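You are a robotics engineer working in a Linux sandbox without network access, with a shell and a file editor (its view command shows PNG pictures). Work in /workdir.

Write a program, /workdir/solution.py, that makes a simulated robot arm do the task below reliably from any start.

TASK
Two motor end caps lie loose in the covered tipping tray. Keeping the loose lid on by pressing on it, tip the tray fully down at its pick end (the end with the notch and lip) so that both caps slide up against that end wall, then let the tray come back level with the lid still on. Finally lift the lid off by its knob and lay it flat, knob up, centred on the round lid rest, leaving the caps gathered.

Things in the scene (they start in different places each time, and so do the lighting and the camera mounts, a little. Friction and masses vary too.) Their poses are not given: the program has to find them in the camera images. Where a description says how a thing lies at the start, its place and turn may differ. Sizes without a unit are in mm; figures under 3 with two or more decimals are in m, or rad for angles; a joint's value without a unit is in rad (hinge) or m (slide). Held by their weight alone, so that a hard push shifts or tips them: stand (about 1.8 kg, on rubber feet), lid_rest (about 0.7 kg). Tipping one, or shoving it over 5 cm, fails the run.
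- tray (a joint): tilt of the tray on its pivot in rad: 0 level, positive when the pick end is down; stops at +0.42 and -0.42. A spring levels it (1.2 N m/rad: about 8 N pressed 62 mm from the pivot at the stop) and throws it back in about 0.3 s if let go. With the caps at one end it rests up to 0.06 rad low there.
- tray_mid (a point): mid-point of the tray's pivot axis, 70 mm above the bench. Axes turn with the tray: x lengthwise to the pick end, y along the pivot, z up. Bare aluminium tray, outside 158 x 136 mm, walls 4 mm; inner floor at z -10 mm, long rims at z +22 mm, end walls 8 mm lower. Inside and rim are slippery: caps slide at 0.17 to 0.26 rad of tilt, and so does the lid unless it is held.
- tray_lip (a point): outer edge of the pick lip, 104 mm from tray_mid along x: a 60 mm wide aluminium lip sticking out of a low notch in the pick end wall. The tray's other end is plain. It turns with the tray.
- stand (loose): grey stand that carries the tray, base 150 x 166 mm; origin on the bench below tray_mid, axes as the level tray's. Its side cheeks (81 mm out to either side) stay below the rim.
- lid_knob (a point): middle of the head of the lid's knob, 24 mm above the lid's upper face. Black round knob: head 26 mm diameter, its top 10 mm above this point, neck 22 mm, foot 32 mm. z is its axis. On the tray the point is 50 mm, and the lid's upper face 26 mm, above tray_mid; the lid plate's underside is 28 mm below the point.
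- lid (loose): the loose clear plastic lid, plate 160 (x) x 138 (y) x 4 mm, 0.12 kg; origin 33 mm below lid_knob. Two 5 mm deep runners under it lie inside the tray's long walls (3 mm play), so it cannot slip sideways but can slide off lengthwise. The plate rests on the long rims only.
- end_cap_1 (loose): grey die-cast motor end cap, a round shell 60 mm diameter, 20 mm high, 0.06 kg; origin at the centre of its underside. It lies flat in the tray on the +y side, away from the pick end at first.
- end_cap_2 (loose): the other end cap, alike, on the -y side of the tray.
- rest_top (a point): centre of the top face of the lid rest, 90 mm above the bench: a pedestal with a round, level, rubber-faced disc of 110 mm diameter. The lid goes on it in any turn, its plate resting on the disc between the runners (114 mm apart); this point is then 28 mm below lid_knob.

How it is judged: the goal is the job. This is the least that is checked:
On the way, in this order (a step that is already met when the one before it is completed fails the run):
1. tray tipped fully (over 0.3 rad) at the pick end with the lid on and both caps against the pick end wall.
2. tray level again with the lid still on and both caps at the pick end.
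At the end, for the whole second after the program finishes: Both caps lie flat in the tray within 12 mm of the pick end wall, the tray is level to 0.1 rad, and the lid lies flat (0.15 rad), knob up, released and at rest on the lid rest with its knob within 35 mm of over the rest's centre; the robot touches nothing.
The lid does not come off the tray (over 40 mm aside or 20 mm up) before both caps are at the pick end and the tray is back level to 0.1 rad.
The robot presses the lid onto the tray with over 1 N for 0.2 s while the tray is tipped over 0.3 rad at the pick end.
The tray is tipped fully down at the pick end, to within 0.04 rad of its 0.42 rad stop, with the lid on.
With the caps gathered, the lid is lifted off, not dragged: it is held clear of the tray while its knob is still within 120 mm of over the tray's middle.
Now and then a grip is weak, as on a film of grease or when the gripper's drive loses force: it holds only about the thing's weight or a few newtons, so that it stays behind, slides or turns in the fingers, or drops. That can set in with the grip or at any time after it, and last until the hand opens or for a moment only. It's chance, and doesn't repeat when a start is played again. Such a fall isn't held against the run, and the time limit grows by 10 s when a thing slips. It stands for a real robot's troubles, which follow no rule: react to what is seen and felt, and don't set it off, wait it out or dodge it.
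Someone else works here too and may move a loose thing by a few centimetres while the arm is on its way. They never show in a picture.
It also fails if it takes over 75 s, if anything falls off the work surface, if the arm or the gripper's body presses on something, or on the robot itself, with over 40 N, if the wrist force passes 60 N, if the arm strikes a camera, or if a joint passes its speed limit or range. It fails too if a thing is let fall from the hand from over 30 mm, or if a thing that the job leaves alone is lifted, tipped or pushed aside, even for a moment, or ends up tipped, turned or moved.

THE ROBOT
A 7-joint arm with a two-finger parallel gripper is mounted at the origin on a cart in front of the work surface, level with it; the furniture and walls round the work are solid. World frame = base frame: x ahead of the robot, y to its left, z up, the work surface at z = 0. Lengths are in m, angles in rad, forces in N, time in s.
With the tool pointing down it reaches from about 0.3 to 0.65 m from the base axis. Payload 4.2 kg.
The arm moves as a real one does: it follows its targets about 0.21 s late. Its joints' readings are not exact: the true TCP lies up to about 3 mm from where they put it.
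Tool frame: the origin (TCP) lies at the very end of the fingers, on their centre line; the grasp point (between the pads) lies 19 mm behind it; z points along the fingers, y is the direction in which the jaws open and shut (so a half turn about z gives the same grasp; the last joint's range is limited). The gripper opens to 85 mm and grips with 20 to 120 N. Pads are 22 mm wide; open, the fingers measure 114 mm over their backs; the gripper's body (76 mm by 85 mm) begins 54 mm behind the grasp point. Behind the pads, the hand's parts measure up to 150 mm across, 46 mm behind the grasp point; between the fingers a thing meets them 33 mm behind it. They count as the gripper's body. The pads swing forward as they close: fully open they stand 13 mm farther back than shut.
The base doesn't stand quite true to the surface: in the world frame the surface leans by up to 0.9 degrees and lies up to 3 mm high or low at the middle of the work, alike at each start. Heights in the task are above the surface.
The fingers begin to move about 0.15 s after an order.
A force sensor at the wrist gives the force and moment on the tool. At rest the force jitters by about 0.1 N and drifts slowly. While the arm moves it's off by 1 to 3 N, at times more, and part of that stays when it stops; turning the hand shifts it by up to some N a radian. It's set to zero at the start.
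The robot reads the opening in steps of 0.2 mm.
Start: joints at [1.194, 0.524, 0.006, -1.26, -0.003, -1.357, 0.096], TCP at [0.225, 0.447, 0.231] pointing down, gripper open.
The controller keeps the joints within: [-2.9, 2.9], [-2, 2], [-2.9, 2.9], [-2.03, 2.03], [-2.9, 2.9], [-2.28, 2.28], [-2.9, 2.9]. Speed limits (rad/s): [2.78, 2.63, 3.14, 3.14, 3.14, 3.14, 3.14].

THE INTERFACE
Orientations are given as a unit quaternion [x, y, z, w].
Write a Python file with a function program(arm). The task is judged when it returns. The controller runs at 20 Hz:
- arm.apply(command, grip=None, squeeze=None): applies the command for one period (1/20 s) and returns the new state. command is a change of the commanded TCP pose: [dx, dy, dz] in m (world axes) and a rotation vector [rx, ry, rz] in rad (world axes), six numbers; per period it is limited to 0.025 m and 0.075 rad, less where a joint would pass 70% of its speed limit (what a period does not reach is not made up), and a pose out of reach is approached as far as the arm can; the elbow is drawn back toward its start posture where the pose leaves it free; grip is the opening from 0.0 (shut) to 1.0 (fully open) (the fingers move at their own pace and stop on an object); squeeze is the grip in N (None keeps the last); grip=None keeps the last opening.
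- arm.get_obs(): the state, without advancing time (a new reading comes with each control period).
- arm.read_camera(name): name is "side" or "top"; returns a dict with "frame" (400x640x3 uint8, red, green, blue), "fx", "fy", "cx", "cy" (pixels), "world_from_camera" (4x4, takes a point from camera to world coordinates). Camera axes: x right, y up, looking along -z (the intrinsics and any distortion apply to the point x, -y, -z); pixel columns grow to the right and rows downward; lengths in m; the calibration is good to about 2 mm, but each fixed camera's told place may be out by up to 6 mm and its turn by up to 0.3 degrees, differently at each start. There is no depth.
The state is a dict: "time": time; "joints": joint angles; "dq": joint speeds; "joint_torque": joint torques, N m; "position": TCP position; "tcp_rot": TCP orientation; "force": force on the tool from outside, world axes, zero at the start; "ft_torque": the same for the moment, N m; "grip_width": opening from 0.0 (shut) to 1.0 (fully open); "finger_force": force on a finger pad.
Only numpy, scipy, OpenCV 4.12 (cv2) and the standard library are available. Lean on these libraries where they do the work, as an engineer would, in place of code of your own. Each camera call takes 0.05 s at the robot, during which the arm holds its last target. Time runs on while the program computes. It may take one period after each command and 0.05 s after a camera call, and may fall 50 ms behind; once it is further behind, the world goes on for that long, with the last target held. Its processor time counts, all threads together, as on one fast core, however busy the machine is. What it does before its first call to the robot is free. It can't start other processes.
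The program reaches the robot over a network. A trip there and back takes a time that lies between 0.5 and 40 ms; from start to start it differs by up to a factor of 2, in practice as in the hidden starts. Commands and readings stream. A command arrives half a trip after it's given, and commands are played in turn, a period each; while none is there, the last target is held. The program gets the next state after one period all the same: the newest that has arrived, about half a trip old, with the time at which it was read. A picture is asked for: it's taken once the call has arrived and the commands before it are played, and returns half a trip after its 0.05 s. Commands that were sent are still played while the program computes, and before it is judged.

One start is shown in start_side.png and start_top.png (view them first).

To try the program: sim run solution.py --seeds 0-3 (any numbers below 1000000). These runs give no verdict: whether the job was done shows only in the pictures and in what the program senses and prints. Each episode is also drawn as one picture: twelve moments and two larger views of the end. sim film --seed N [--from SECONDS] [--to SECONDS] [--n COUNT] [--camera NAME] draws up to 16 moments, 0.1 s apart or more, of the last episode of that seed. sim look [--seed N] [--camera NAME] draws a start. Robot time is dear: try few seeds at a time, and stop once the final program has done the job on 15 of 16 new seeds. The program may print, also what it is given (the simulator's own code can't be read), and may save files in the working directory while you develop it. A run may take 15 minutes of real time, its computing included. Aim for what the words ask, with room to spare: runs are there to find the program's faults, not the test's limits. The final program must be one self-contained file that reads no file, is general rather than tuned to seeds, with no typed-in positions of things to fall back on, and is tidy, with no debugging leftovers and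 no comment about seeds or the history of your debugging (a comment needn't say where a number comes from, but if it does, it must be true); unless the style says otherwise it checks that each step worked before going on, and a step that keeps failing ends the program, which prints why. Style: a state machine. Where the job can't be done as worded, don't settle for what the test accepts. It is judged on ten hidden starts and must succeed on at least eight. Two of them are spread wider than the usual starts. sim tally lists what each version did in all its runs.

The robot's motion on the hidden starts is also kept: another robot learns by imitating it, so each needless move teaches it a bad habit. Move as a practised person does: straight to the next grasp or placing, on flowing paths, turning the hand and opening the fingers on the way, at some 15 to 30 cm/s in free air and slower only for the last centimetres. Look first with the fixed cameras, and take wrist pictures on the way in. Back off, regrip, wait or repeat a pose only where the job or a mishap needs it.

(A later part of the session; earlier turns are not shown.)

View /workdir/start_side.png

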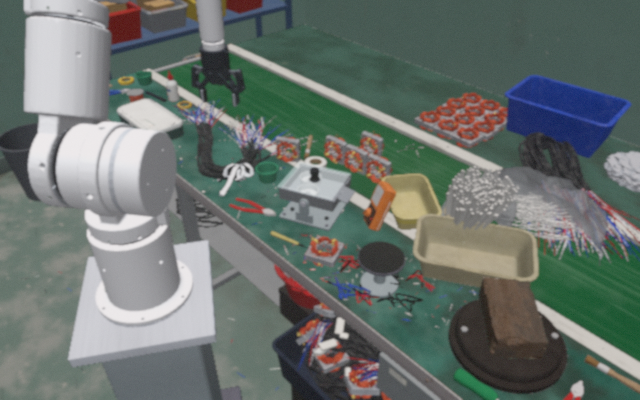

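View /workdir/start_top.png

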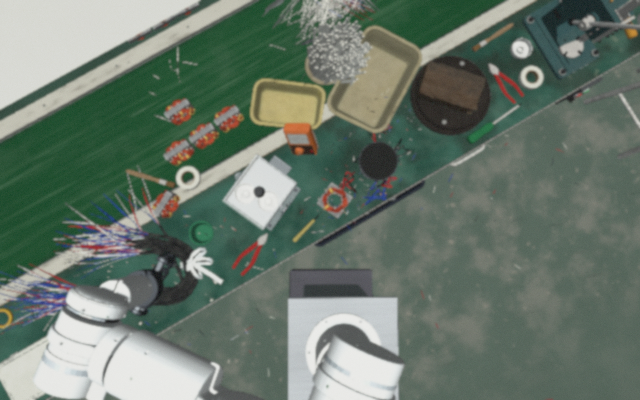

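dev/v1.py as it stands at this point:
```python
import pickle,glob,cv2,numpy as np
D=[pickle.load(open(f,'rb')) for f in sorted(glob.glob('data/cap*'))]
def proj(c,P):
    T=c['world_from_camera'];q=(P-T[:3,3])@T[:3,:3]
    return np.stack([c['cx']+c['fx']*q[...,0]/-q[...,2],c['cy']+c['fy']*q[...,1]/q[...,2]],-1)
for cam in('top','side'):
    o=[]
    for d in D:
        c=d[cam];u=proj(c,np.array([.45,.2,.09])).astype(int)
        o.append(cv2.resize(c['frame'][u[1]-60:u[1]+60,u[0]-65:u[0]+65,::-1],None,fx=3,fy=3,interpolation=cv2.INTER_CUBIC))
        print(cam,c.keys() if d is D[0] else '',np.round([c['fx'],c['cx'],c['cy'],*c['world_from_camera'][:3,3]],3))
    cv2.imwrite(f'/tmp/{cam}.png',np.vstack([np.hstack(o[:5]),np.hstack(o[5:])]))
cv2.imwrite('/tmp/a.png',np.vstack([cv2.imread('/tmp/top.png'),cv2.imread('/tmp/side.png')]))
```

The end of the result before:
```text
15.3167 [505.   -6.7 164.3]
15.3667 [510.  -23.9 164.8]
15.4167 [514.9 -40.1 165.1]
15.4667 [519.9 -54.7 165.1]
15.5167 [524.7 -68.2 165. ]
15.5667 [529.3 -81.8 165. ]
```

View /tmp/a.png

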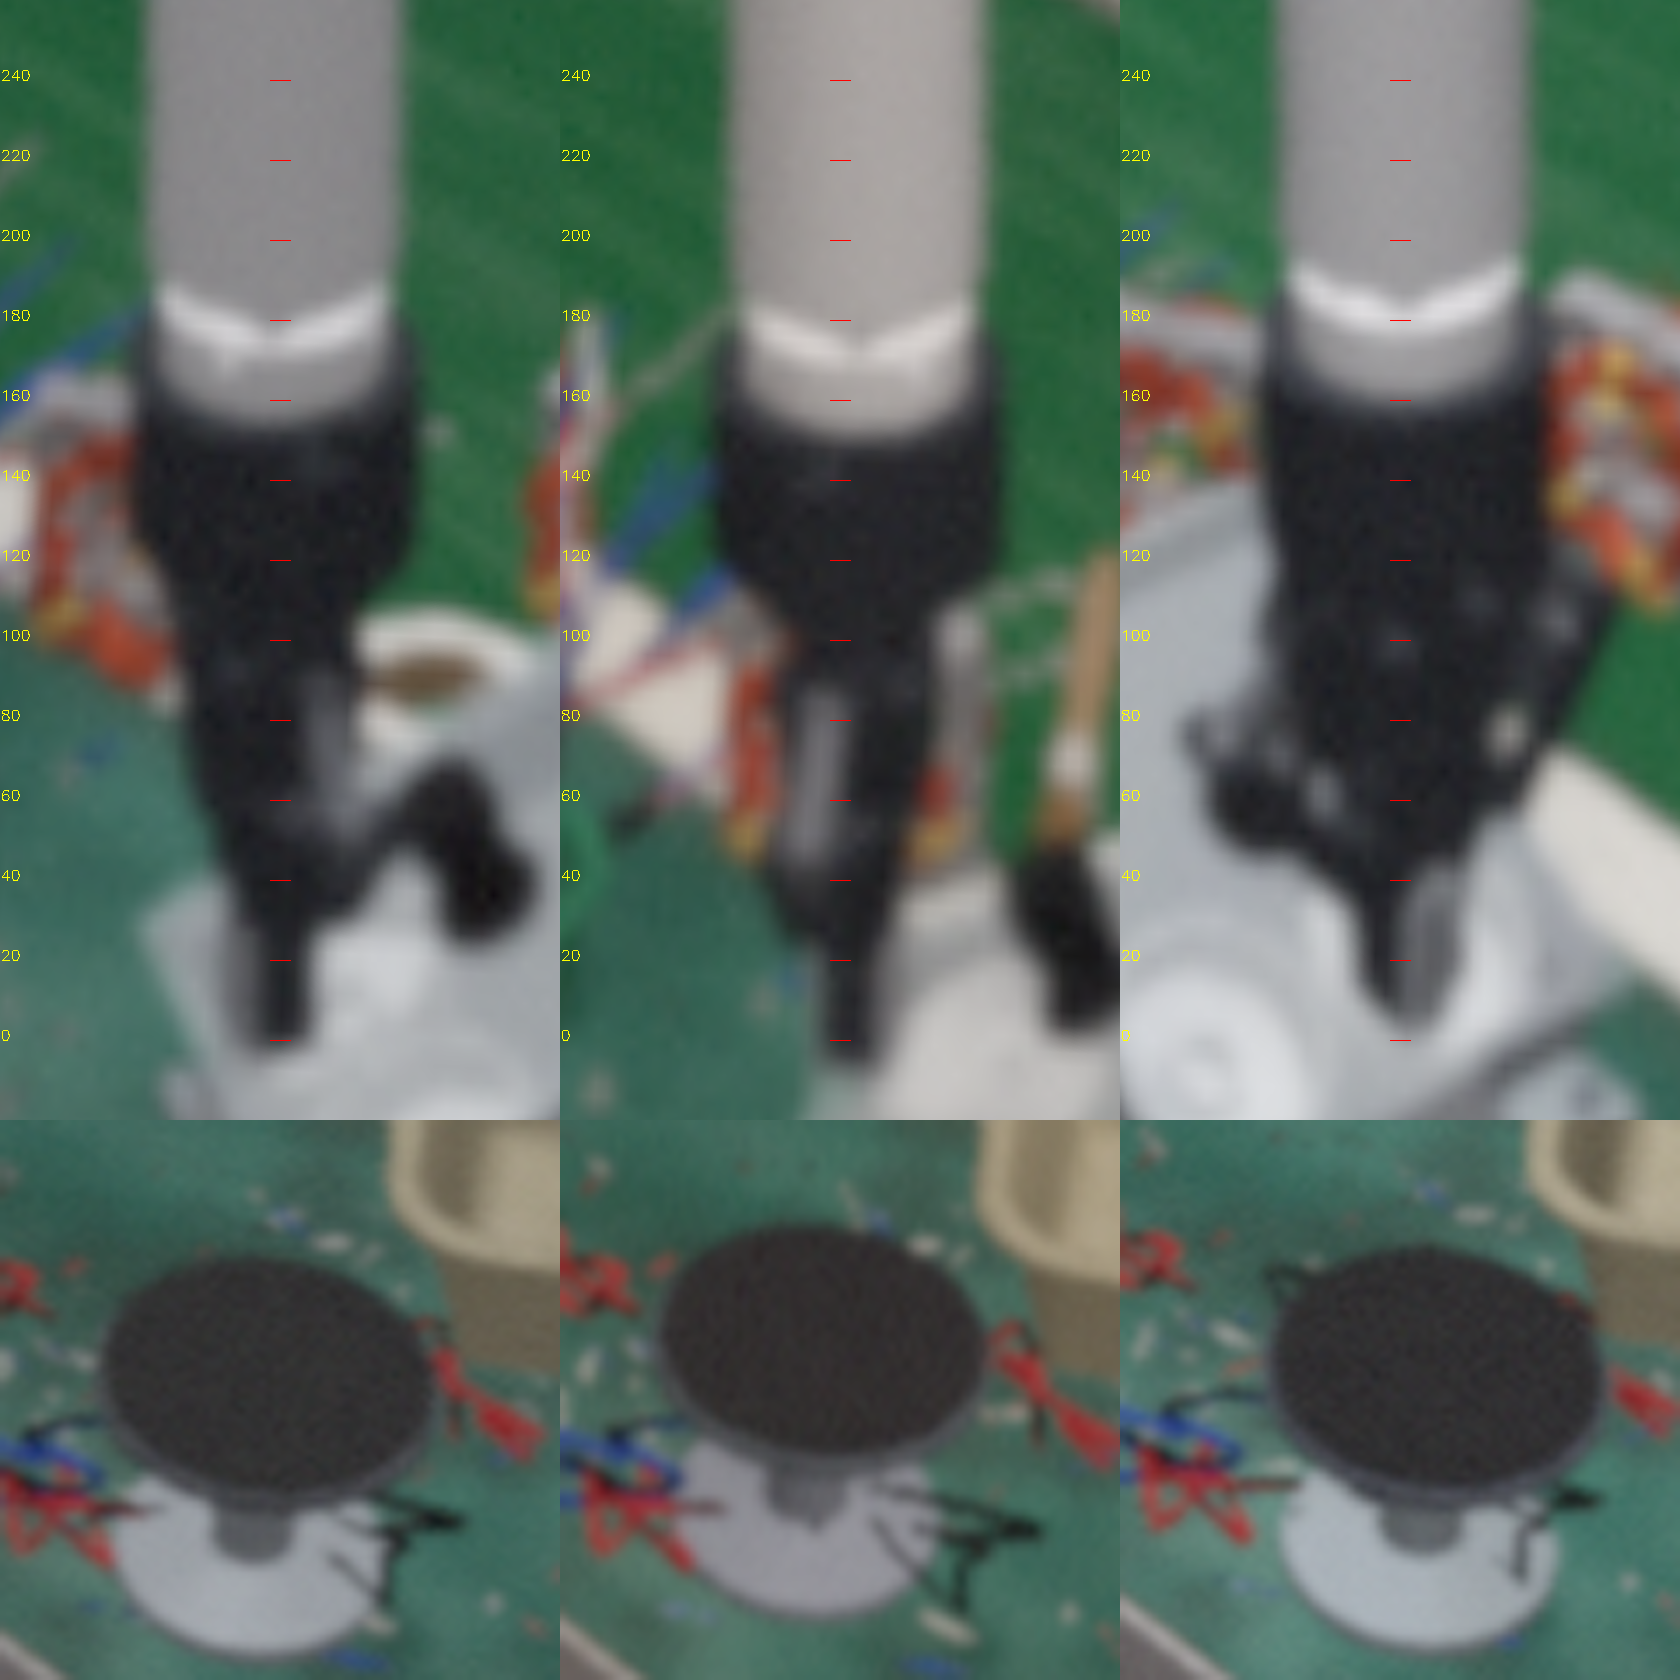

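```bash
cd /workdir; cat > dev/vision.py <<'E'
"""Gather two end caps in a covered tipping tray, then put the lid on its rest.

A state machine (class Job).  The shut fingertips press the lid near the pick
end and take the tray to its stop and back; the hand then takes the knob and
lays the lid on the rest.  Things are found by fitting their outlines to the
pictures.  Near the work the arm hides the top view, so the side camera tracks.

A pose is an array [x, y, z, yaw, pitch, roll] in m and rad; for the tray, the
pitch is its tilt.
"""
import cv2
import numpy as np
from numpy.lib.stride_tricks import sliding_window_view
from scipy.interpolate import CubicHermiteSpline
from scipy.optimize import least_squares
from scipy.spatial.transform import Rotation

cv2.setNumThreads(1)

UP = np.array([0.0, 0.0, 1.0])
X, Y, Z, YAW, PITCH, ROLL = np.eye(6)

# The things (m, rad).
PIVOT_HEIGHT = 0.070
LID_FACE = 0.026          # the lid's upper face above the pivot
KNOB_ON_TRAY = 0.050      # the knob point above the pivot
KNOB_ON_REST = 0.028      # the knob point above the rest's top
REST_HEIGHT = 0.090
STOP_TILT = 0.42


# ---------------------------------------------------------------- geometry

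def turn(yaw, pitch=0.0, roll=0.0):
    """Rotation matrix of a pose's three angles."""
    return Rotation.from_euler("ZYX", [yaw, pitch, roll]).as_matrix()


def pose_of(point, rotation):
    return np.r_[point, Rotation.from_matrix(rotation).as_euler("ZYX")]


def to_world(pose, points):
    return pose[:3] + np.asarray(points) @ turn(*pose[3:]).T


def unit(v):
    return v / np.linalg.norm(v, axis=-1, keepdims=True)


def ring(angles):
    return np.c_[np.cos(angles), np.sin(angles), np.zeros(len(angles))]


def cylinder(radius, low, high):
    rim = radius * ring(np.linspace(0, 2 * np.pi, 24, endpoint=False))
    return np.vstack([rim + low * UP, rim + high * UP])


# Dark shapes, as convex parts about the knob point and about the rest's top.
KNOB_SHAPE = [cylinder(0.016, -0.024, -0.020), cylinder(0.011, -0.020, 0.0),
              cylinder(0.013, -0.008, 0.009)]
DISC_SHAPE = [cylinder(0.055, -0.005, 0.0)]


# An outline takes the camera's place in the thing's own frame and gives edge
# points, the edge's direction at each, and the direction to its darker side.

def plate_outline(eye, top, near_side, near_end):
    """A lid-sized pale rectangle; edges facing the camera show lower down."""
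    points, along, dark = [], [], []
    for axis, half, span, near in ((1, 0.0685, 0.070, near_side), (0, 0.0795, 0.060, near_end)):
        for sign in (-1, 1):
            out, run = sign * np.eye(3)[axis], np.eye(3)[1 - axis]
            height = near if eye @ out > half else top
            for s in np.linspace(-span, span, 14):
                points.append(out * half + run * s + height * UP)
                along.append(run)
                dark.append(out)
    return np.array(points), np.array(along), np.array(dark)


def tray_outline(eye):
    """The covered tray, about the middle of its pivot."""
    return plate_outline(eye, LID_FACE, 0.022, 0.014)


def lid_outline(eye):
    """The lid alone, about its knob point."""
    return plate_outline(eye, -0.024, -0.028, -0.028)


def disc_outline(eye):
    """The rest's disc, about the centre of its top."""
    out = ring(np.linspace(0, 2 * np.pi, 48, endpoint=False))
    return 0.055 * out - 0.007 * np.outer(out @ eye > 0.055, UP), np.cross(UP, out), -out


def wrist_outline(eye):
    """The pale wrist tube and its collar on the black hand, about the TCP."""
    facing = np.arctan2(eye[1], eye[0])
    front = ring(facing + np.linspace(-0.9, 0.9, 12))
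    flanks = ring(facing + np.repeat([-np.pi / 2, np.pi / 2], 10))
    heights = np.tile(np.linspace(0.205, 0.260, 10), 2)
    return (np.vstack([0.029 * front + 0.166 * UP, 0.032 * flanks + np.outer(heights, UP)]),
            np.vstack([np.cross(UP, front), np.tile(UP, (20, 1))]),
            np.vstack([np.tile(-UP, (12, 1)), flanks]))


# ------------------------------------------------------------------ vision

class View:
    """One picture with its camera; `shift` corrects the camera's told place."""

    def __init__(self, shot, shift=0.0):
        self.rgb = shot["frame"]
        self.grey = cv2.cvtColor(self.rgb, cv2.COLOR_RGB2GRAY).astype(np.float32)
        mount = np.asarray(shot["world_from_camera"])
        lens = np.array([[shot["fx"], 0, shot["cx"]], [0, shot["fy"], shot["cy"]], [0, 0, 1]])
        self.eye = mount[:3, 3] + shift
        self.projection = lens @ np.diag([1, -1, -1]) @ mount[:3, :3].T

    def pixel(self, points):
        q = (points - self.eye) @ self.projection.T
        return q[..., :2] / q[..., 2:]

    def at_height(self, pixel, z):
        ray = np.linalg.solve(self.projection, [*pixel, 1.0])
        return self.eye + ray * (z - self.eye[2]) / ray[2]

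    def across(self, point):
        """Two directions square to the line of sight; the first is level."""
        sight = unit(point - self.eye)
        level = unit(np.cross(sight, UP))
        return np.array([level, np.cross(level, sight)])

    def sample(self, pixels, image=None):
        """Image values at an (n, m, 2) array of pixels."""
        return cv2.remap(self.grey if image is None else image, pixels.astype(np.float32), None,
                         cv2.INTER_LINEAR, borderMode=cv2.BORDER_REPLICATE)

    def dark_shapes(self, shape, near, radius, white, count=1):
        """Best matches of a dark shape within `radius` pixels: [(point, score)]."""
        corners = [self.pixel(near + part) for part in shape]
        low = np.floor(np.vstack(corners).min(0)) - 3
        size = (np.ceil(np.vstack(corners).max(0)) + 4 - low).astype(int)
        fine = np.zeros(8 * size[::-1], np.float32)
        for part in corners:
            cv2.fillConvexPoly(fine, cv2.convexHull(np.int32(8 * (part - low + 0.5))), 1.0)
        template = cv2.GaussianBlur(cv2.resize(fine, size, interpolation=cv2.INTER_AREA), (0, 0), 0.9)
        x0, y0 = np.maximum(low - radius, 0).astype(int)
        x1, y1 = np.maximum(low + size + radius, 0).astype(int)
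        window = np.minimum(self.grey[y0:y1, x0:x1], white)
        if (np.array(window.shape) < size[::-1] + 2).any():
            return [(near, 0.0)]
        scores = cv2.matchTemplate(window, 1 - template, cv2.TM_CCOEFF_NORMED)
        left, found = scores[1:-1, 1:-1].copy(), []
        for _ in range(count):
            _, score, _, (x, y) = cv2.minMaxLoc(left)
            cv2.circle(left, (x, y), int(size.min() // 2), -1.0, -1)
            peak = np.array([x0 + x + 1 + vertex(*scores[y + 1, x:x + 3]),
                             y0 + y + 1 + vertex(*scores[y:y + 3, x + 1])])
            found.append((self.at_height(peak + self.pixel(near) - low, near[2]), score))
        return found

    def edges(self, outline, pose):
        """An outline's points, their pixels, and pixel normals to the dark side."""
        rotation = turn(*pose[3:])
        points, along, dark = outline((self.eye - pose[:3]) @ rotation)
        world = pose[:3] + points @ rotation.T
        pixels = self.pixel(world)
        normals = unit(self.pixel(world + 1e-3 * along @ rotation.T) - pixels)[:, ::-1] * [1, -1]
        darker = self.pixel(world + 1e-3 * dark @ rotation.T) - pixels
        return points, pixels, normals * np.sign((normals * darker).sum(1))[:, None]

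    def sweep(self, outline, poses, radius, contrast):
        """Slide each pose's outline `radius` pixels around: best (pose, score)."""
        pad = radius + 100
        padded = cv2.copyMakeBorder(self.grey, pad, pad, pad, pad, cv2.BORDER_REPLICATE)
        windows = sliding_window_view(padded, (2 * radius + 1,) * 2)
        limit = np.array(windows.shape[1::-1]) - 1
        best = (poses[0], 0.0)
        for pose in poses:
            _, pixels, normals = self.edges(outline, pose)
            light, dark = (np.clip(np.rint(pixels + s * normals).astype(int) + pad - radius, 0, limit)
                           for s in (-1.5, 1.5))
            step = windows[light[:, 1], light[:, 0]] - windows[dark[:, 1], dark[:, 0]]
            scores = np.clip(step / contrast, 0, 1).mean(0)
            _, score, _, place = cv2.minMaxLoc(scores)
            if score > best[1]:
                point = self.at_height(self.pixel(pose[:3]) + place - radius, pose[2])
                best = (np.r_[point, pose[3:]], score)
        return best


def vertex(before, peak, after):
    """Sub-sample place of a maximum."""
    return float(np.clip(0.5 * (before - after) / min(before - 2 * peak + after, -1e-6), -0.5, 0.5))


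def fit(views, outline, pose, freedoms, contrast):
    """Fit an outline to the edges near it: (pose, share of its points on an edge).

    Each row of `freedoms` is a pose change that the fit may make, at its likely size.
    """
    freedoms, amounts = np.array(freedoms), np.zeros(len(freedoms))
    for reach in (3.0, 1.5):
        offsets = np.arange(-reach - 1, reach + 1.01, 0.25)
        seen, total = [], 0
        for view in views:
            points, pixels, normals = view.edges(outline, pose + amounts @ freedoms)
            profiles = view.sample(pixels[:, None] + offsets[:, None] * normals[:, None])
            drops = profiles[:, :-8] - profiles[:, 8:]
            best = drops.argmax(1)
            ok = (drops.max(1) > 0.4 * contrast) & (best > 0) & (best < drops.shape[1] - 1)
            found = pixels + offsets[best + 4, None] * normals
            seen.append((view, points[ok], found[ok], normals[ok]))
            total += len(points)

        def misses(a):
            return np.concatenate([((view.pixel(to_world(pose + a @ freedoms, points)) - found) * normals).sum(1)
                                   for view, points, found, normals in seen])

        amounts = least_squares(lambda a: np.r_[misses(a), 0.3 * a], amounts, loss="cauchy",
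                                f_scale=0.5, xtol=1e-2, ftol=1e-3, max_nfev=12).x
    return pose + amounts @ freedoms, (np.abs(misses(amounts)) < 0.8).sum() / total
E
cat > dev/t4.py <<'E'
import sys;sys.path.insert(0,'dev')
from vision import *
import pickle,glob,time
np.set_printoptions(precision=1,suppress=True,linewidth=200)
K=np.array([1e3]*3+[100]*3)
fs=sorted(glob.glob('data/run*'))[:3];rows=[]
def draw(v,ol,c):
    u=v.pixel(c);im=cv2.resize(cv2.getRectSubPix(v.rgb,(110,110),tuple(u)),None,fx=3,fy=3,interpolation=cv2.INTER_CUBIC)
    for o,p in ol:
        for q in v.edges(o,p)[1]:cv2.circle(im,tuple(np.int32((q-u+55)*3)),1,(255,0,0),-1)
    return im
for f,yaw in zip(fs,(3.281,2.775,5.149)):
    log,pics=pickle.load(open(f,'rb'));row=[];print()
    for n,d,o,tag in pics:
        v=View(d);t0=time.time()
        if n=='top':
            if tag=='':
                k,sc=v.dark_shapes(KNOB_SHAPE,np.array([.45,.25,.12]),70,150)[0];rest=np.r_[v.dark_shapes(DISC_SHAPE,np.array([.5,-.15,.09]),70,80)[0][0],0,0,0]
                tray,q=fit([v],tray_outline,np.r_[k-.05*UP,yaw,0,0],[.01*X,.01*Y,.1*YAW],30);print('top',k*1e3,tray*K,q)
            continue
        hp=o['position']
        if tag in('','hover','level','around'):
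            p,s=v.sweep(tray_outline,[tray+a*YAW for a in np.arange(-.36,.37,.06)],24,30)
            p,q=fit([v],tray_outline,p,[.01*X,.01*Y,.1*YAW,.05*PITCH],30);dt=time.time()-t0
            kk=to_world(p,.05*UP);k,sc=v.dark_shapes(KNOB_SHAPE,kk,8,110)[0]
            print(tag,p*K,round(s,2),round(q,2),(k-kk)*1e3,round(sc,2),round(dt,3))
            if tag in('','hover'):tray=p
            if tag=='hover':row.append(draw(v,[(tray_outline,p)],p[:3]))
            if tag=='':
                p,s=v.sweep(disc_outline,[rest],24,15);rest,q=fit([v],disc_outline,p,[.01*X,.01*Y],15);print(' disc',rest*K,s,q);row.append(draw(v,[(disc_outline,rest)],rest[:3]))
        if tag=='stop':
            p=tray.copy();p[4]=.42
            p,q=fit([v],tray_outline,p,[.001*X,.001*Y,.1*PITCH],30);print(tag,p*K,q)
            row.append(draw(v,[(tray_outline,p)],p[:3]))
        if tag in('stop','level','down'):
            p,s=v.sweep(wrist_outline,[np.r_[hp,0,0,0]],8,30)
            p,q=fit([v],wrist_outline,p,[.01*X,.01*Y],30);print('   wrist',v.across(hp)@(p[:3]-hp)*1e3,s,q)
        if tag in('over','near','down','end'):
            p,s=v.sweep(disc_outline,[rest],24,15);r,q=fit([v],disc_outline,p,[.01*X,.01*Y],15);print(tag,'disc',r*K,round(s,2),round(q,2),end=' ')
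            y=Rotation.from_quat(o['tcp_rot']).as_euler('ZYX')[0]
            l=np.r_[hp+.013*UP,y,0,0]
            if tag=='end':l[2]=.118
            p,s=v.sweep(lid_outline,[l+a*YAW for a in(-.1,0,.1)],10,30)
            p,q=fit([v],lid_outline,p,[.01*X,.01*Y,.1*YAW,.05*PITCH,.05*ROLL],30);print('lid',(p-l)*K,round(s,2),round(q,2),'rel',v.across(hp)[0]@(p-r)[:3]*1e3,round(time.time()-t0,3))
            if tag!='near':row.append(draw(v,[(disc_outline,r),(lid_outline,p)],r[:3]+.02*UP))
    rows.append(np.hstack(row))
cv2.imwrite('/tmp/a.png',np.vstack(rows)[...,::-1])
E
python3 dev/t4.py
```

View /tmp/a.png

```text

top [481.8 243.9 120. ] [482.7 246.2  70.  328.3   0.    0. ] 0.625
 [475.4 240.9  70.  330.3  -4.7   0. ] 0.9 0.89 [-3.8 -3.3  0. ] 0.81 0.011
 disc [ 541.  -166.7   90.     0.     0.     0. ] 0.8930554986000061 0.6041666666666666
hover [475.3 241.1  70.  330.3  -4.8   0. ] 0.96 0.89 [-3.8 -3.4  0. ] 0.82 0.009
stop [473.9 239.4  70.  330.3  40.8   0. ] 0.8035714285714286
   wrist [-1.8 21.3] 1.0 0.96875
level [475.  239.9  70.  330.1   2.7   0. ] 0.86 0.88 [-2.3 -2.5  0. ] 0.84 0.009
   wrist [-1.6  5. ] 0.96875 0.96875
around [475.1 239.9  70.  330.2   1.5   0. ] 0.81 0.7 [ 9.8 37.   0. ] 0.46 0.009
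over disc [ 539.9 -164.6   90.     0.     0.     0. ] 0.64 0.58 lid [-7.7 -1.4  0.   0.8 -6.2 -2.7] 0.86 0.89 rel -0.6739445343644572 0.008
near disc [ 540.2 -166.5   90.     0.     0.     0. ] 0.6 0.48 lid [-7.6 -1.4 -0.   0.7 -5.8 -2.7] 0.83 0.8 rel -1.7390127335810714 0.008
   wrist [-1.9 18.2] 0.8697916269302368 0.8125
down disc [ 541.2 -165.1   90.     0.     0.     0. ] 0.61 0.42 lid [-8.   0.5  0.   0.8 -1.4 -2.8] 0.89 0.86 rel -2.14378328299193 0.011
end disc [ 539.4 -166.3   90.     0.     0.     0. ] 0.57 0.33 lid [-5.2  3.7  0.   1.  -0.5 -2.1] 0.88 0.84 rel -0.7247204175537546 0.008

top [457.  300.9 120. ] [457.5 302.5  70.  278.5   0.    0. ] 0.8214285714285714
 [463.3 283.8  70.  278.5   1.2   0. ] 0.94 0.86 [-0.1 -0.9  0. ] 0.76 0.009
 disc [ 544.1 -151.4   90.     0.     0.     0. ] 0.9055554866790771 0.6666666666666666
hover [463.3 284.1  70.  278.4   0.7   0. ] 0.93 0.91 [-0.4 -1.3  0. ] 0.75 0.008
stop [460.9 283.9  70.  278.4  44.7   0. ] 0.7857142857142857
   wrist [4.2 1.1] 1.0 1.0
level [463.8 283.4  70.  277.6   8.8   0. ] 0.8 0.71 [ 2.  -0.4  0. ] 0.76 0.009
   wrist [4.7 1.9] 0.9239583611488342 0.90625
around [463.6 283.3  70.  277.3   8.1   0. ] 0.93 0.88 [ 6.7 38.4  0. ] 0.51 0.009
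over disc [ 545.2 -151.7   90.     0.     0.     0. ] 0.63 0.58 lid [ 1.4 -7.2 -0.  -0.9 -7.5 -0.2] 0.76 0.75 rel -2.6908380497343996 0.009
near disc [589.7 -90.3  90.    0.    0.    0. ] 0.56 0.21 lid [ 1.9 -6.5  0.   0.8 -7.1 -2.2] 0.79 0.82 rel -19.514306906818906 0.009
   wrist [ 4.3 17.1] 0.7864583134651184 0.71875
down disc [ 544.8 -141.6   90.     0.     0.     0. ] 0.6 0.48 lid [ 1.2 -6.5  0.   1.8 -1.2 -2.8] 0.78 0.79 rel 2.1912703614430264 0.012
end disc [ 550.2 -150.3   90.     0.     0.     0. ] 0.63 0.46 lid [ 3.8 -3.5  0.   1.3 -0.6 -1.6] 0.88 0.86 rel -5.975169994712986 0.008

top [409.3 272.2 120. ] [409.1 274.9  70.  515.6   0.    0. ] 0.9642857142857143
 [404.7 277.7  70.  516.4  -1.5   0. ] 0.87 0.7 [ 0.9 -1.8 -0. ] 0.77 0.01
 disc [ 558.1 -167.4   90.     0.     0.     0. ] 0.8972222805023193 0.5625
hover [402.9 281.7  70.  514.3  -6.8   0. ] 0.88 0.79 [ 2.4 -8.2 -0. ] 0.77 0.011
stop [405.5 272.1  70.  514.3  35.7   0. ] 0.7142857142857143
   wrist [ 0.6 11.4] 1.0 0.9375
level [448.7 203.6  70.  512.4 -12.1   0. ] 0.77 0.46 [-5.8 38.8 -0. ] 0.34 0.01
   wrist [ 1.4 11.1] 0.996874988079071 0.96875
around [403.7 276.7  70.  515.4   3.9   0. ] 0.84 0.64 [-0.9 -7.1  0. ] 0.6 0.009
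over disc [ 573.9 -176.1   90.     0.     0.     0. ] 0.78 0.6 lid [ 1.3 -1.5  0.   0.8 -7.2 -2.4] 0.76 0.73 rel -14.289869774310683 0.01
near disc [ 574.  -174.8   90.     0.     0.     0. ] 0.63 0.46 lid [ 2.2 -0.4  0.   1.2 -6.2 -0.9] 0.78 0.8 rel -13.66273195858763 0.01
   wrist [ 1.3 10.4] 0.7322916984558105 0.6875
down disc [ 572.  -170.9   90.     0.     0.     0. ] 0.64 0.38 lid [ 1.3 -0.1 -0.   0.8 -1.1 -3.9] 0.83 0.82 rel -10.746016302639148 0.012
end disc [ 575.1 -176.3   90.     0.     0.     0. ] 0.7 0.54 lid [ 4.4  7.7  0.   1.1  0.8 -6.3] 0.95 0.89 rel -16.278059251026406 0.009
```

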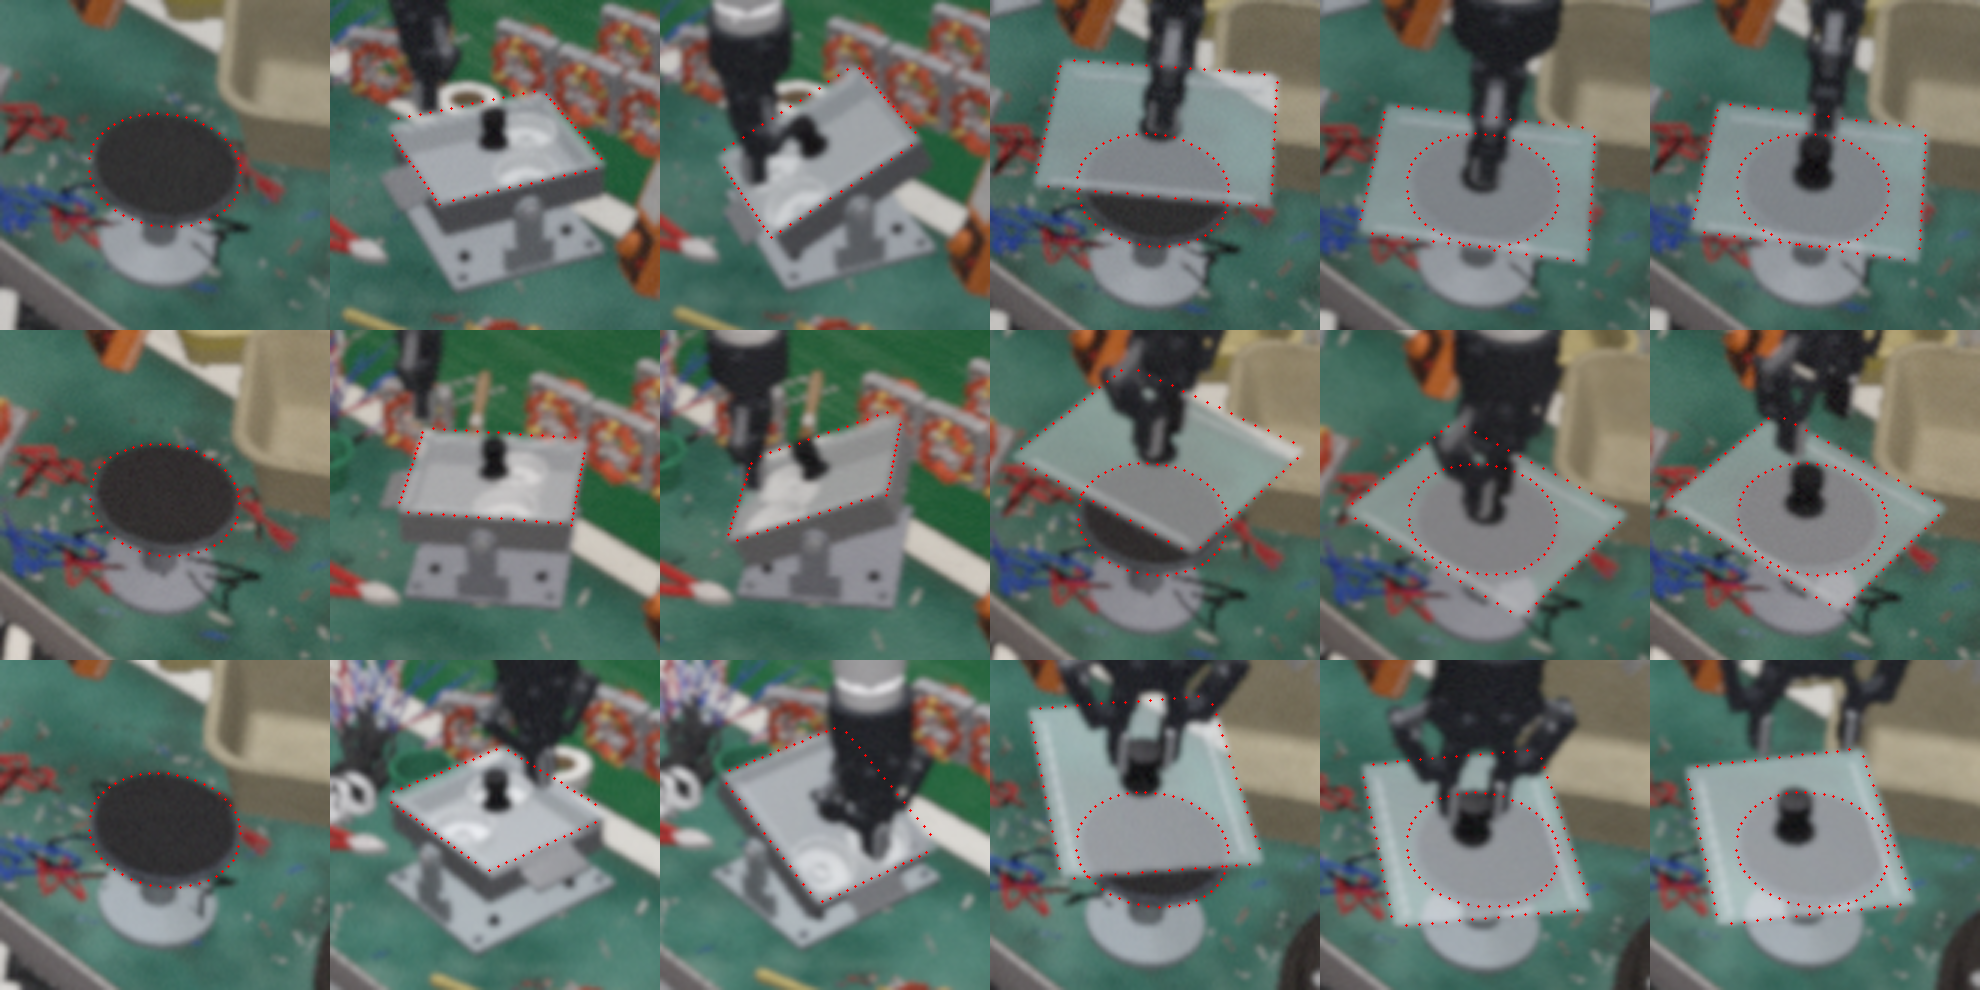

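```bash
cd /workdir; cat > dev/t5.py <<'E'
import sys;sys.path.insert(0,'dev')
import vision
from vision import *
import pickle,glob,time
np.set_printoptions(precision=1,suppress=True,linewidth=200)
fs=sorted(glob.glob('data/run*'))[:3];rows=[]
def mk(r,h):
    def o(eye):
        out = ring(np.linspace(0, 2 * np.pi, 48, endpoint=False))
        return r * out - h * np.outer(unit(out) @ unit(eye*[1,1,0]) > 0.0, UP), np.cross(UP, out), -out
    return o
for w in ([0,1,0],[-.5,1,0],[-1,1,0],[-.5,1,-.5],[0,1,-.5]):
 for r,h in((.055,.007),(.0545,.003)):
  print(w,r,h)
  for f,c in zip(fs,([.541,-.166],[.544,-.151],[.574,-.176])):
    log,pics=pickle.load(open(f,'rb'));row=[];out=[]
    for n,d,o,tag in pics:
        if n=='side' and tag in('lift','over','near','down','end'):
            v=View(d);v.grey=cv2.GaussianBlur(v.rgb.astype(np.float32)@np.float32(w),(0,0),.6)
            p,s=v.sweep(mk(r,h),[np.r_[c,.09,0,0,0]],22,12);p,q=fit([v],mk(r,h),p,[.01*X,.01*Y],12)
            out.append(f'{v.across(p[:3])@(p[:3]-np.r_[c,.09])*1e3} {s:.2f} {q:.2f}')
            if tag in('over','near') and h==.007:
                im=cv2.getRectSubPix(v.grey,(100,70),tuple(v.pixel(p[:3])));rows.append(cv2.resize(cv2.normalize(im,None,0,255,cv2.NORM_MINMAX),None,fx=3,fy=3))
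    print('  ',' | '.join(out))
cv2.imwrite('/tmp/a.png',np.vstack([np.hstack(rows[i:i+6]) for i in range(0,30,6)]).astype(np.uint8))
E
python3 dev/t5.py
```

View /tmp/a.png

```text
[0, 1, 0] 0.055 0.007
   [ 3.2 -0.2] 0.92 0.60 | [-1.   0.3] 0.79 0.62 | [ 0.2 -0.8] 0.75 0.50 | [ 0.3 -0.5] 0.79 0.44 | [-0.8 -0.8] 0.76 0.35
   [ 1.7 -0.5] 0.97 0.56 | [ 1.1 -0.1] 0.77 0.60 | [-1.1  0.4] 0.62 0.35 | [-3.1  5.7] 0.73 0.46 | [4.6 1.6] 0.79 0.52
   [-18.4   1. ] 0.93 0.62 | [-0.  0.] 0.85 0.71 | [0.8 0.8] 0.75 0.50 | [0.5 0.7] 0.78 0.52 | [1.6 0.2] 0.80 0.65
[0, 1, 0] 0.0545 0.003
   [ 1.  -1.5] 0.94 0.65 | [ 0.5 -2. ] 0.77 0.65 | [ 1.6 -2.2] 0.72 0.52 | [ 0.8 -1.6] 0.87 0.60 | [ 1.2 -1.8] 0.82 0.50
   [ 0.  -1.1] 0.99 0.65 | [ 1.4 -1.7] 0.79 0.62 | [ 0.7 -1.6] 0.62 0.38 | [3.7 3.3] 0.78 0.35 | [4.1 1.4] 0.91 0.50
   [-20.5   0.1] 0.98 0.54 | [ 1.1 -1.7] 0.86 0.71 | [ 2. -1.] 0.72 0.48 | [ 0.9 -1.6] 0.76 0.42 | [ 0.9 -1.7] 0.83 0.60
[-0.5, 1, 0] 0.055 0.007
   [ 3.  -0.2] 0.92 0.56 | [-0.7  0.4] 0.77 0.67 | [ 0.3 -0.8] 0.70 0.62 | [ 0.3 -0.3] 0.73 0.52 | [ 0.2 -0.7] 0.70 0.52
   [ 3.2 -0.2] 0.89 0.60 | [1.1 0. ] 0.78 0.52 | [-0.6  0.1] 0.60 0.44 | [-2.2  6.5] 0.60 0.33 | [2.8 0.9] 0.74 0.56
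   [-16.6   1. ] 0.93 0.67 | [0.4 0.1] 0.84 0.83 | [0.5 0.9] 0.68 0.52 | [0.6 0.6] 0.73 0.56 | [1.4 0.3] 0.78 0.58
[-0.5, 1, 0] 0.0545 0.003
   [ 1.5 -1.4] 0.90 0.67 | [ 0.3 -1.7] 0.76 0.75 | [ 0.8 -2.1] 0.69 0.62 | [ 0.8 -1.5] 0.78 0.75 | [ 0.9 -1.7] 0.75 0.77
   [ 2.2 -1.3] 0.91 0.71 | [ 1.  -1.5] 0.79 0.67 | [ 1.2 -1.8] 0.60 0.50 | [2.1 1.5] 0.70 0.40 | [ 2.  -0.3] 0.83 0.58
   [-18.6   0.1] 0.95 0.60 | [ 0.8 -1.4] 0.84 0.81 | [ 1.  -1.4] 0.66 0.54 | [ 0.9 -1.4] 0.72 0.58 | [ 1.  -1.4] 0.82 0.69
[-1, 1, 0] 0.055 0.007
   [ 2.1 -0.6] 0.73 0.46 | [ 0.3 -0.5] 0.60 0.46 | [ 0.8 -0.8] 0.55 0.56 | [ 1.  -1.3] 0.55 0.52 | [ 0.5 -1.3] 0.56 0.48
   [-0.6 -0.5] 0.66 0.44 | [ 1.8 -0.3] 0.61 0.54 | [ 0.7 -0.9] 0.54 0.48 | [-12.6 -47.6] 0.52 0.27 | [ 0.5 -0.8] 0.62 0.60
   [-17.8   1.7] 0.74 0.52 | [ 1.  -0.2] 0.65 0.62 | [0.7 0.2] 0.57 0.56 | [0.8 0.1] 0.59 0.62 | [1.4 0. ] 0.67 0.67
[-1, 1, 0] 0.0545 0.003
   [ 0.6 -1.2] 0.72 0.58 | [ 0.1 -0.7] 0.64 0.60 | [ 0.8 -1.2] 0.57 0.65 | [ 0.9 -1.6] 0.57 0.71 | [ 0.8 -1.6] 0.59 0.73
   [ 1.2 -0.8] 0.68 0.62 | [ 1.2 -0.7] 0.63 0.65 | [ 1.2 -1.4] 0.55 0.58 | [ 1.  -0.8] 0.49 0.56 | [ 1.  -0.6] 0.63 0.67
   [-18.5   0.5] 0.75 0.58 | [ 0.9 -0.8] 0.68 0.69 | [ 0.8 -1. ] 0.55 0.56 | [ 0.9 -1. ] 0.56 0.60 | [ 1.  -0.9] 0.68 0.62
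[-0.5, 1, -0.5] 0.055 0.007
   [ 1.3 -0.9] 0.64 0.50 | [-0.6  0.1] 0.46 0.40 | [ 0.2 -0.4] 0.39 0.42 | [-0.1 -0.3] 0.39 0.38 | [-0.9 -0.4] 0.39 0.27
   [-1.  -1.1] 0.62 0.46 | [-13.2 -47.8] 0.55 0.33 | [-12.6 -47.6] 0.52 0.31 | [-12.9 -47.5] 0.50 0.33 | [-13.  -47.5] 0.50 0.33
   [-17.8   2. ] 0.73 0.54 | [-0.1  0.5] 0.53 0.48 | [0.1 1. ] 0.43 0.42 | [0.3 1.1] 0.43 0.46 | [0.4 0.7] 0.49 0.52
[-0.5, 1, -0.5] 0.0545 0.003
   [ 0.5 -1.1] 0.65 0.62 | [ 0.2 -1.1] 0.48 0.42 | [  1.1 -44.9] 0.42 0.25 | [ 0.8 -1.4] 0.40 0.40 | [ 0.7 -1.5] 0.41 0.35
   [ 1.1 -0.9] 0.64 0.62 | [ -7.3 -45.7] 0.51 0.23 | [ -3.4 -43.1] 0.50 0.21 | [ -1.8 -43.4] 0.48 0.25 | [ -1.7 -43.4] 0.48 0.25
   [-18.6   0.4] 0.73 0.58 | [ 0.6 -1.1] 0.54 0.46 | [ 0.8 -1.1] 0.41 0.40 | [ -7.3 -46.3] 0.41 0.25 | [ 0.9 -0.8] 0.48 0.52
[0, 1, -0.5] 0.055 0.007
   [ 3.1 -0.1] 0.89 0.65 | [-0.9  0.6] 0.67 0.65 | [-0.4 -0.6] 0.58 0.50 | [ 0.1 -0.3] 0.61 0.50 | [-1.  0.] 0.57 0.44
   [ 2.3 -0.1] 0.92 0.62 | [1.1 0.3] 0.67 0.56 | [-1.   0.5] 0.50 0.38 | [-2.8  5. ] 0.51 0.35 | [3.2 1. ] 0.62 0.50
   [-17.7   1.1] 0.92 0.67 | [0.  0.3] 0.76 0.71 | [0.5 0.8] 0.61 0.52 | [0.6 0.8] 0.65 0.52 | [0.5 0.5] 0.71 0.60
[0, 1, -0.5] 0.0545 0.003
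   [ 0.7 -1.7] 0.90 0.65 | [ 0.3 -1.8] 0.67 0.69 | [ 1.  -2.1] 0.55 0.48 | [ 1.  -1.6] 0.66 0.65 | [ 1.1 -1.6] 0.62 0.52
   [ 0.4 -1.1] 0.93 0.62 | [ 1.5 -1.3] 0.68 0.65 | [ 1.6 -1.7] 0.49 0.46 | [-1.8  4.4] 0.59 0.46 | [ 2.8 -0. ] 0.70 0.58
   [-18.7   0. ] 0.95 0.58 | [ 0.7 -1.7] 0.75 0.73 | [ 0.5 -1.7] 0.59 0.50 | [ 1.  -1.4] 0.62 0.56 | [ 1.4 -1.2] 0.73 0.65
```

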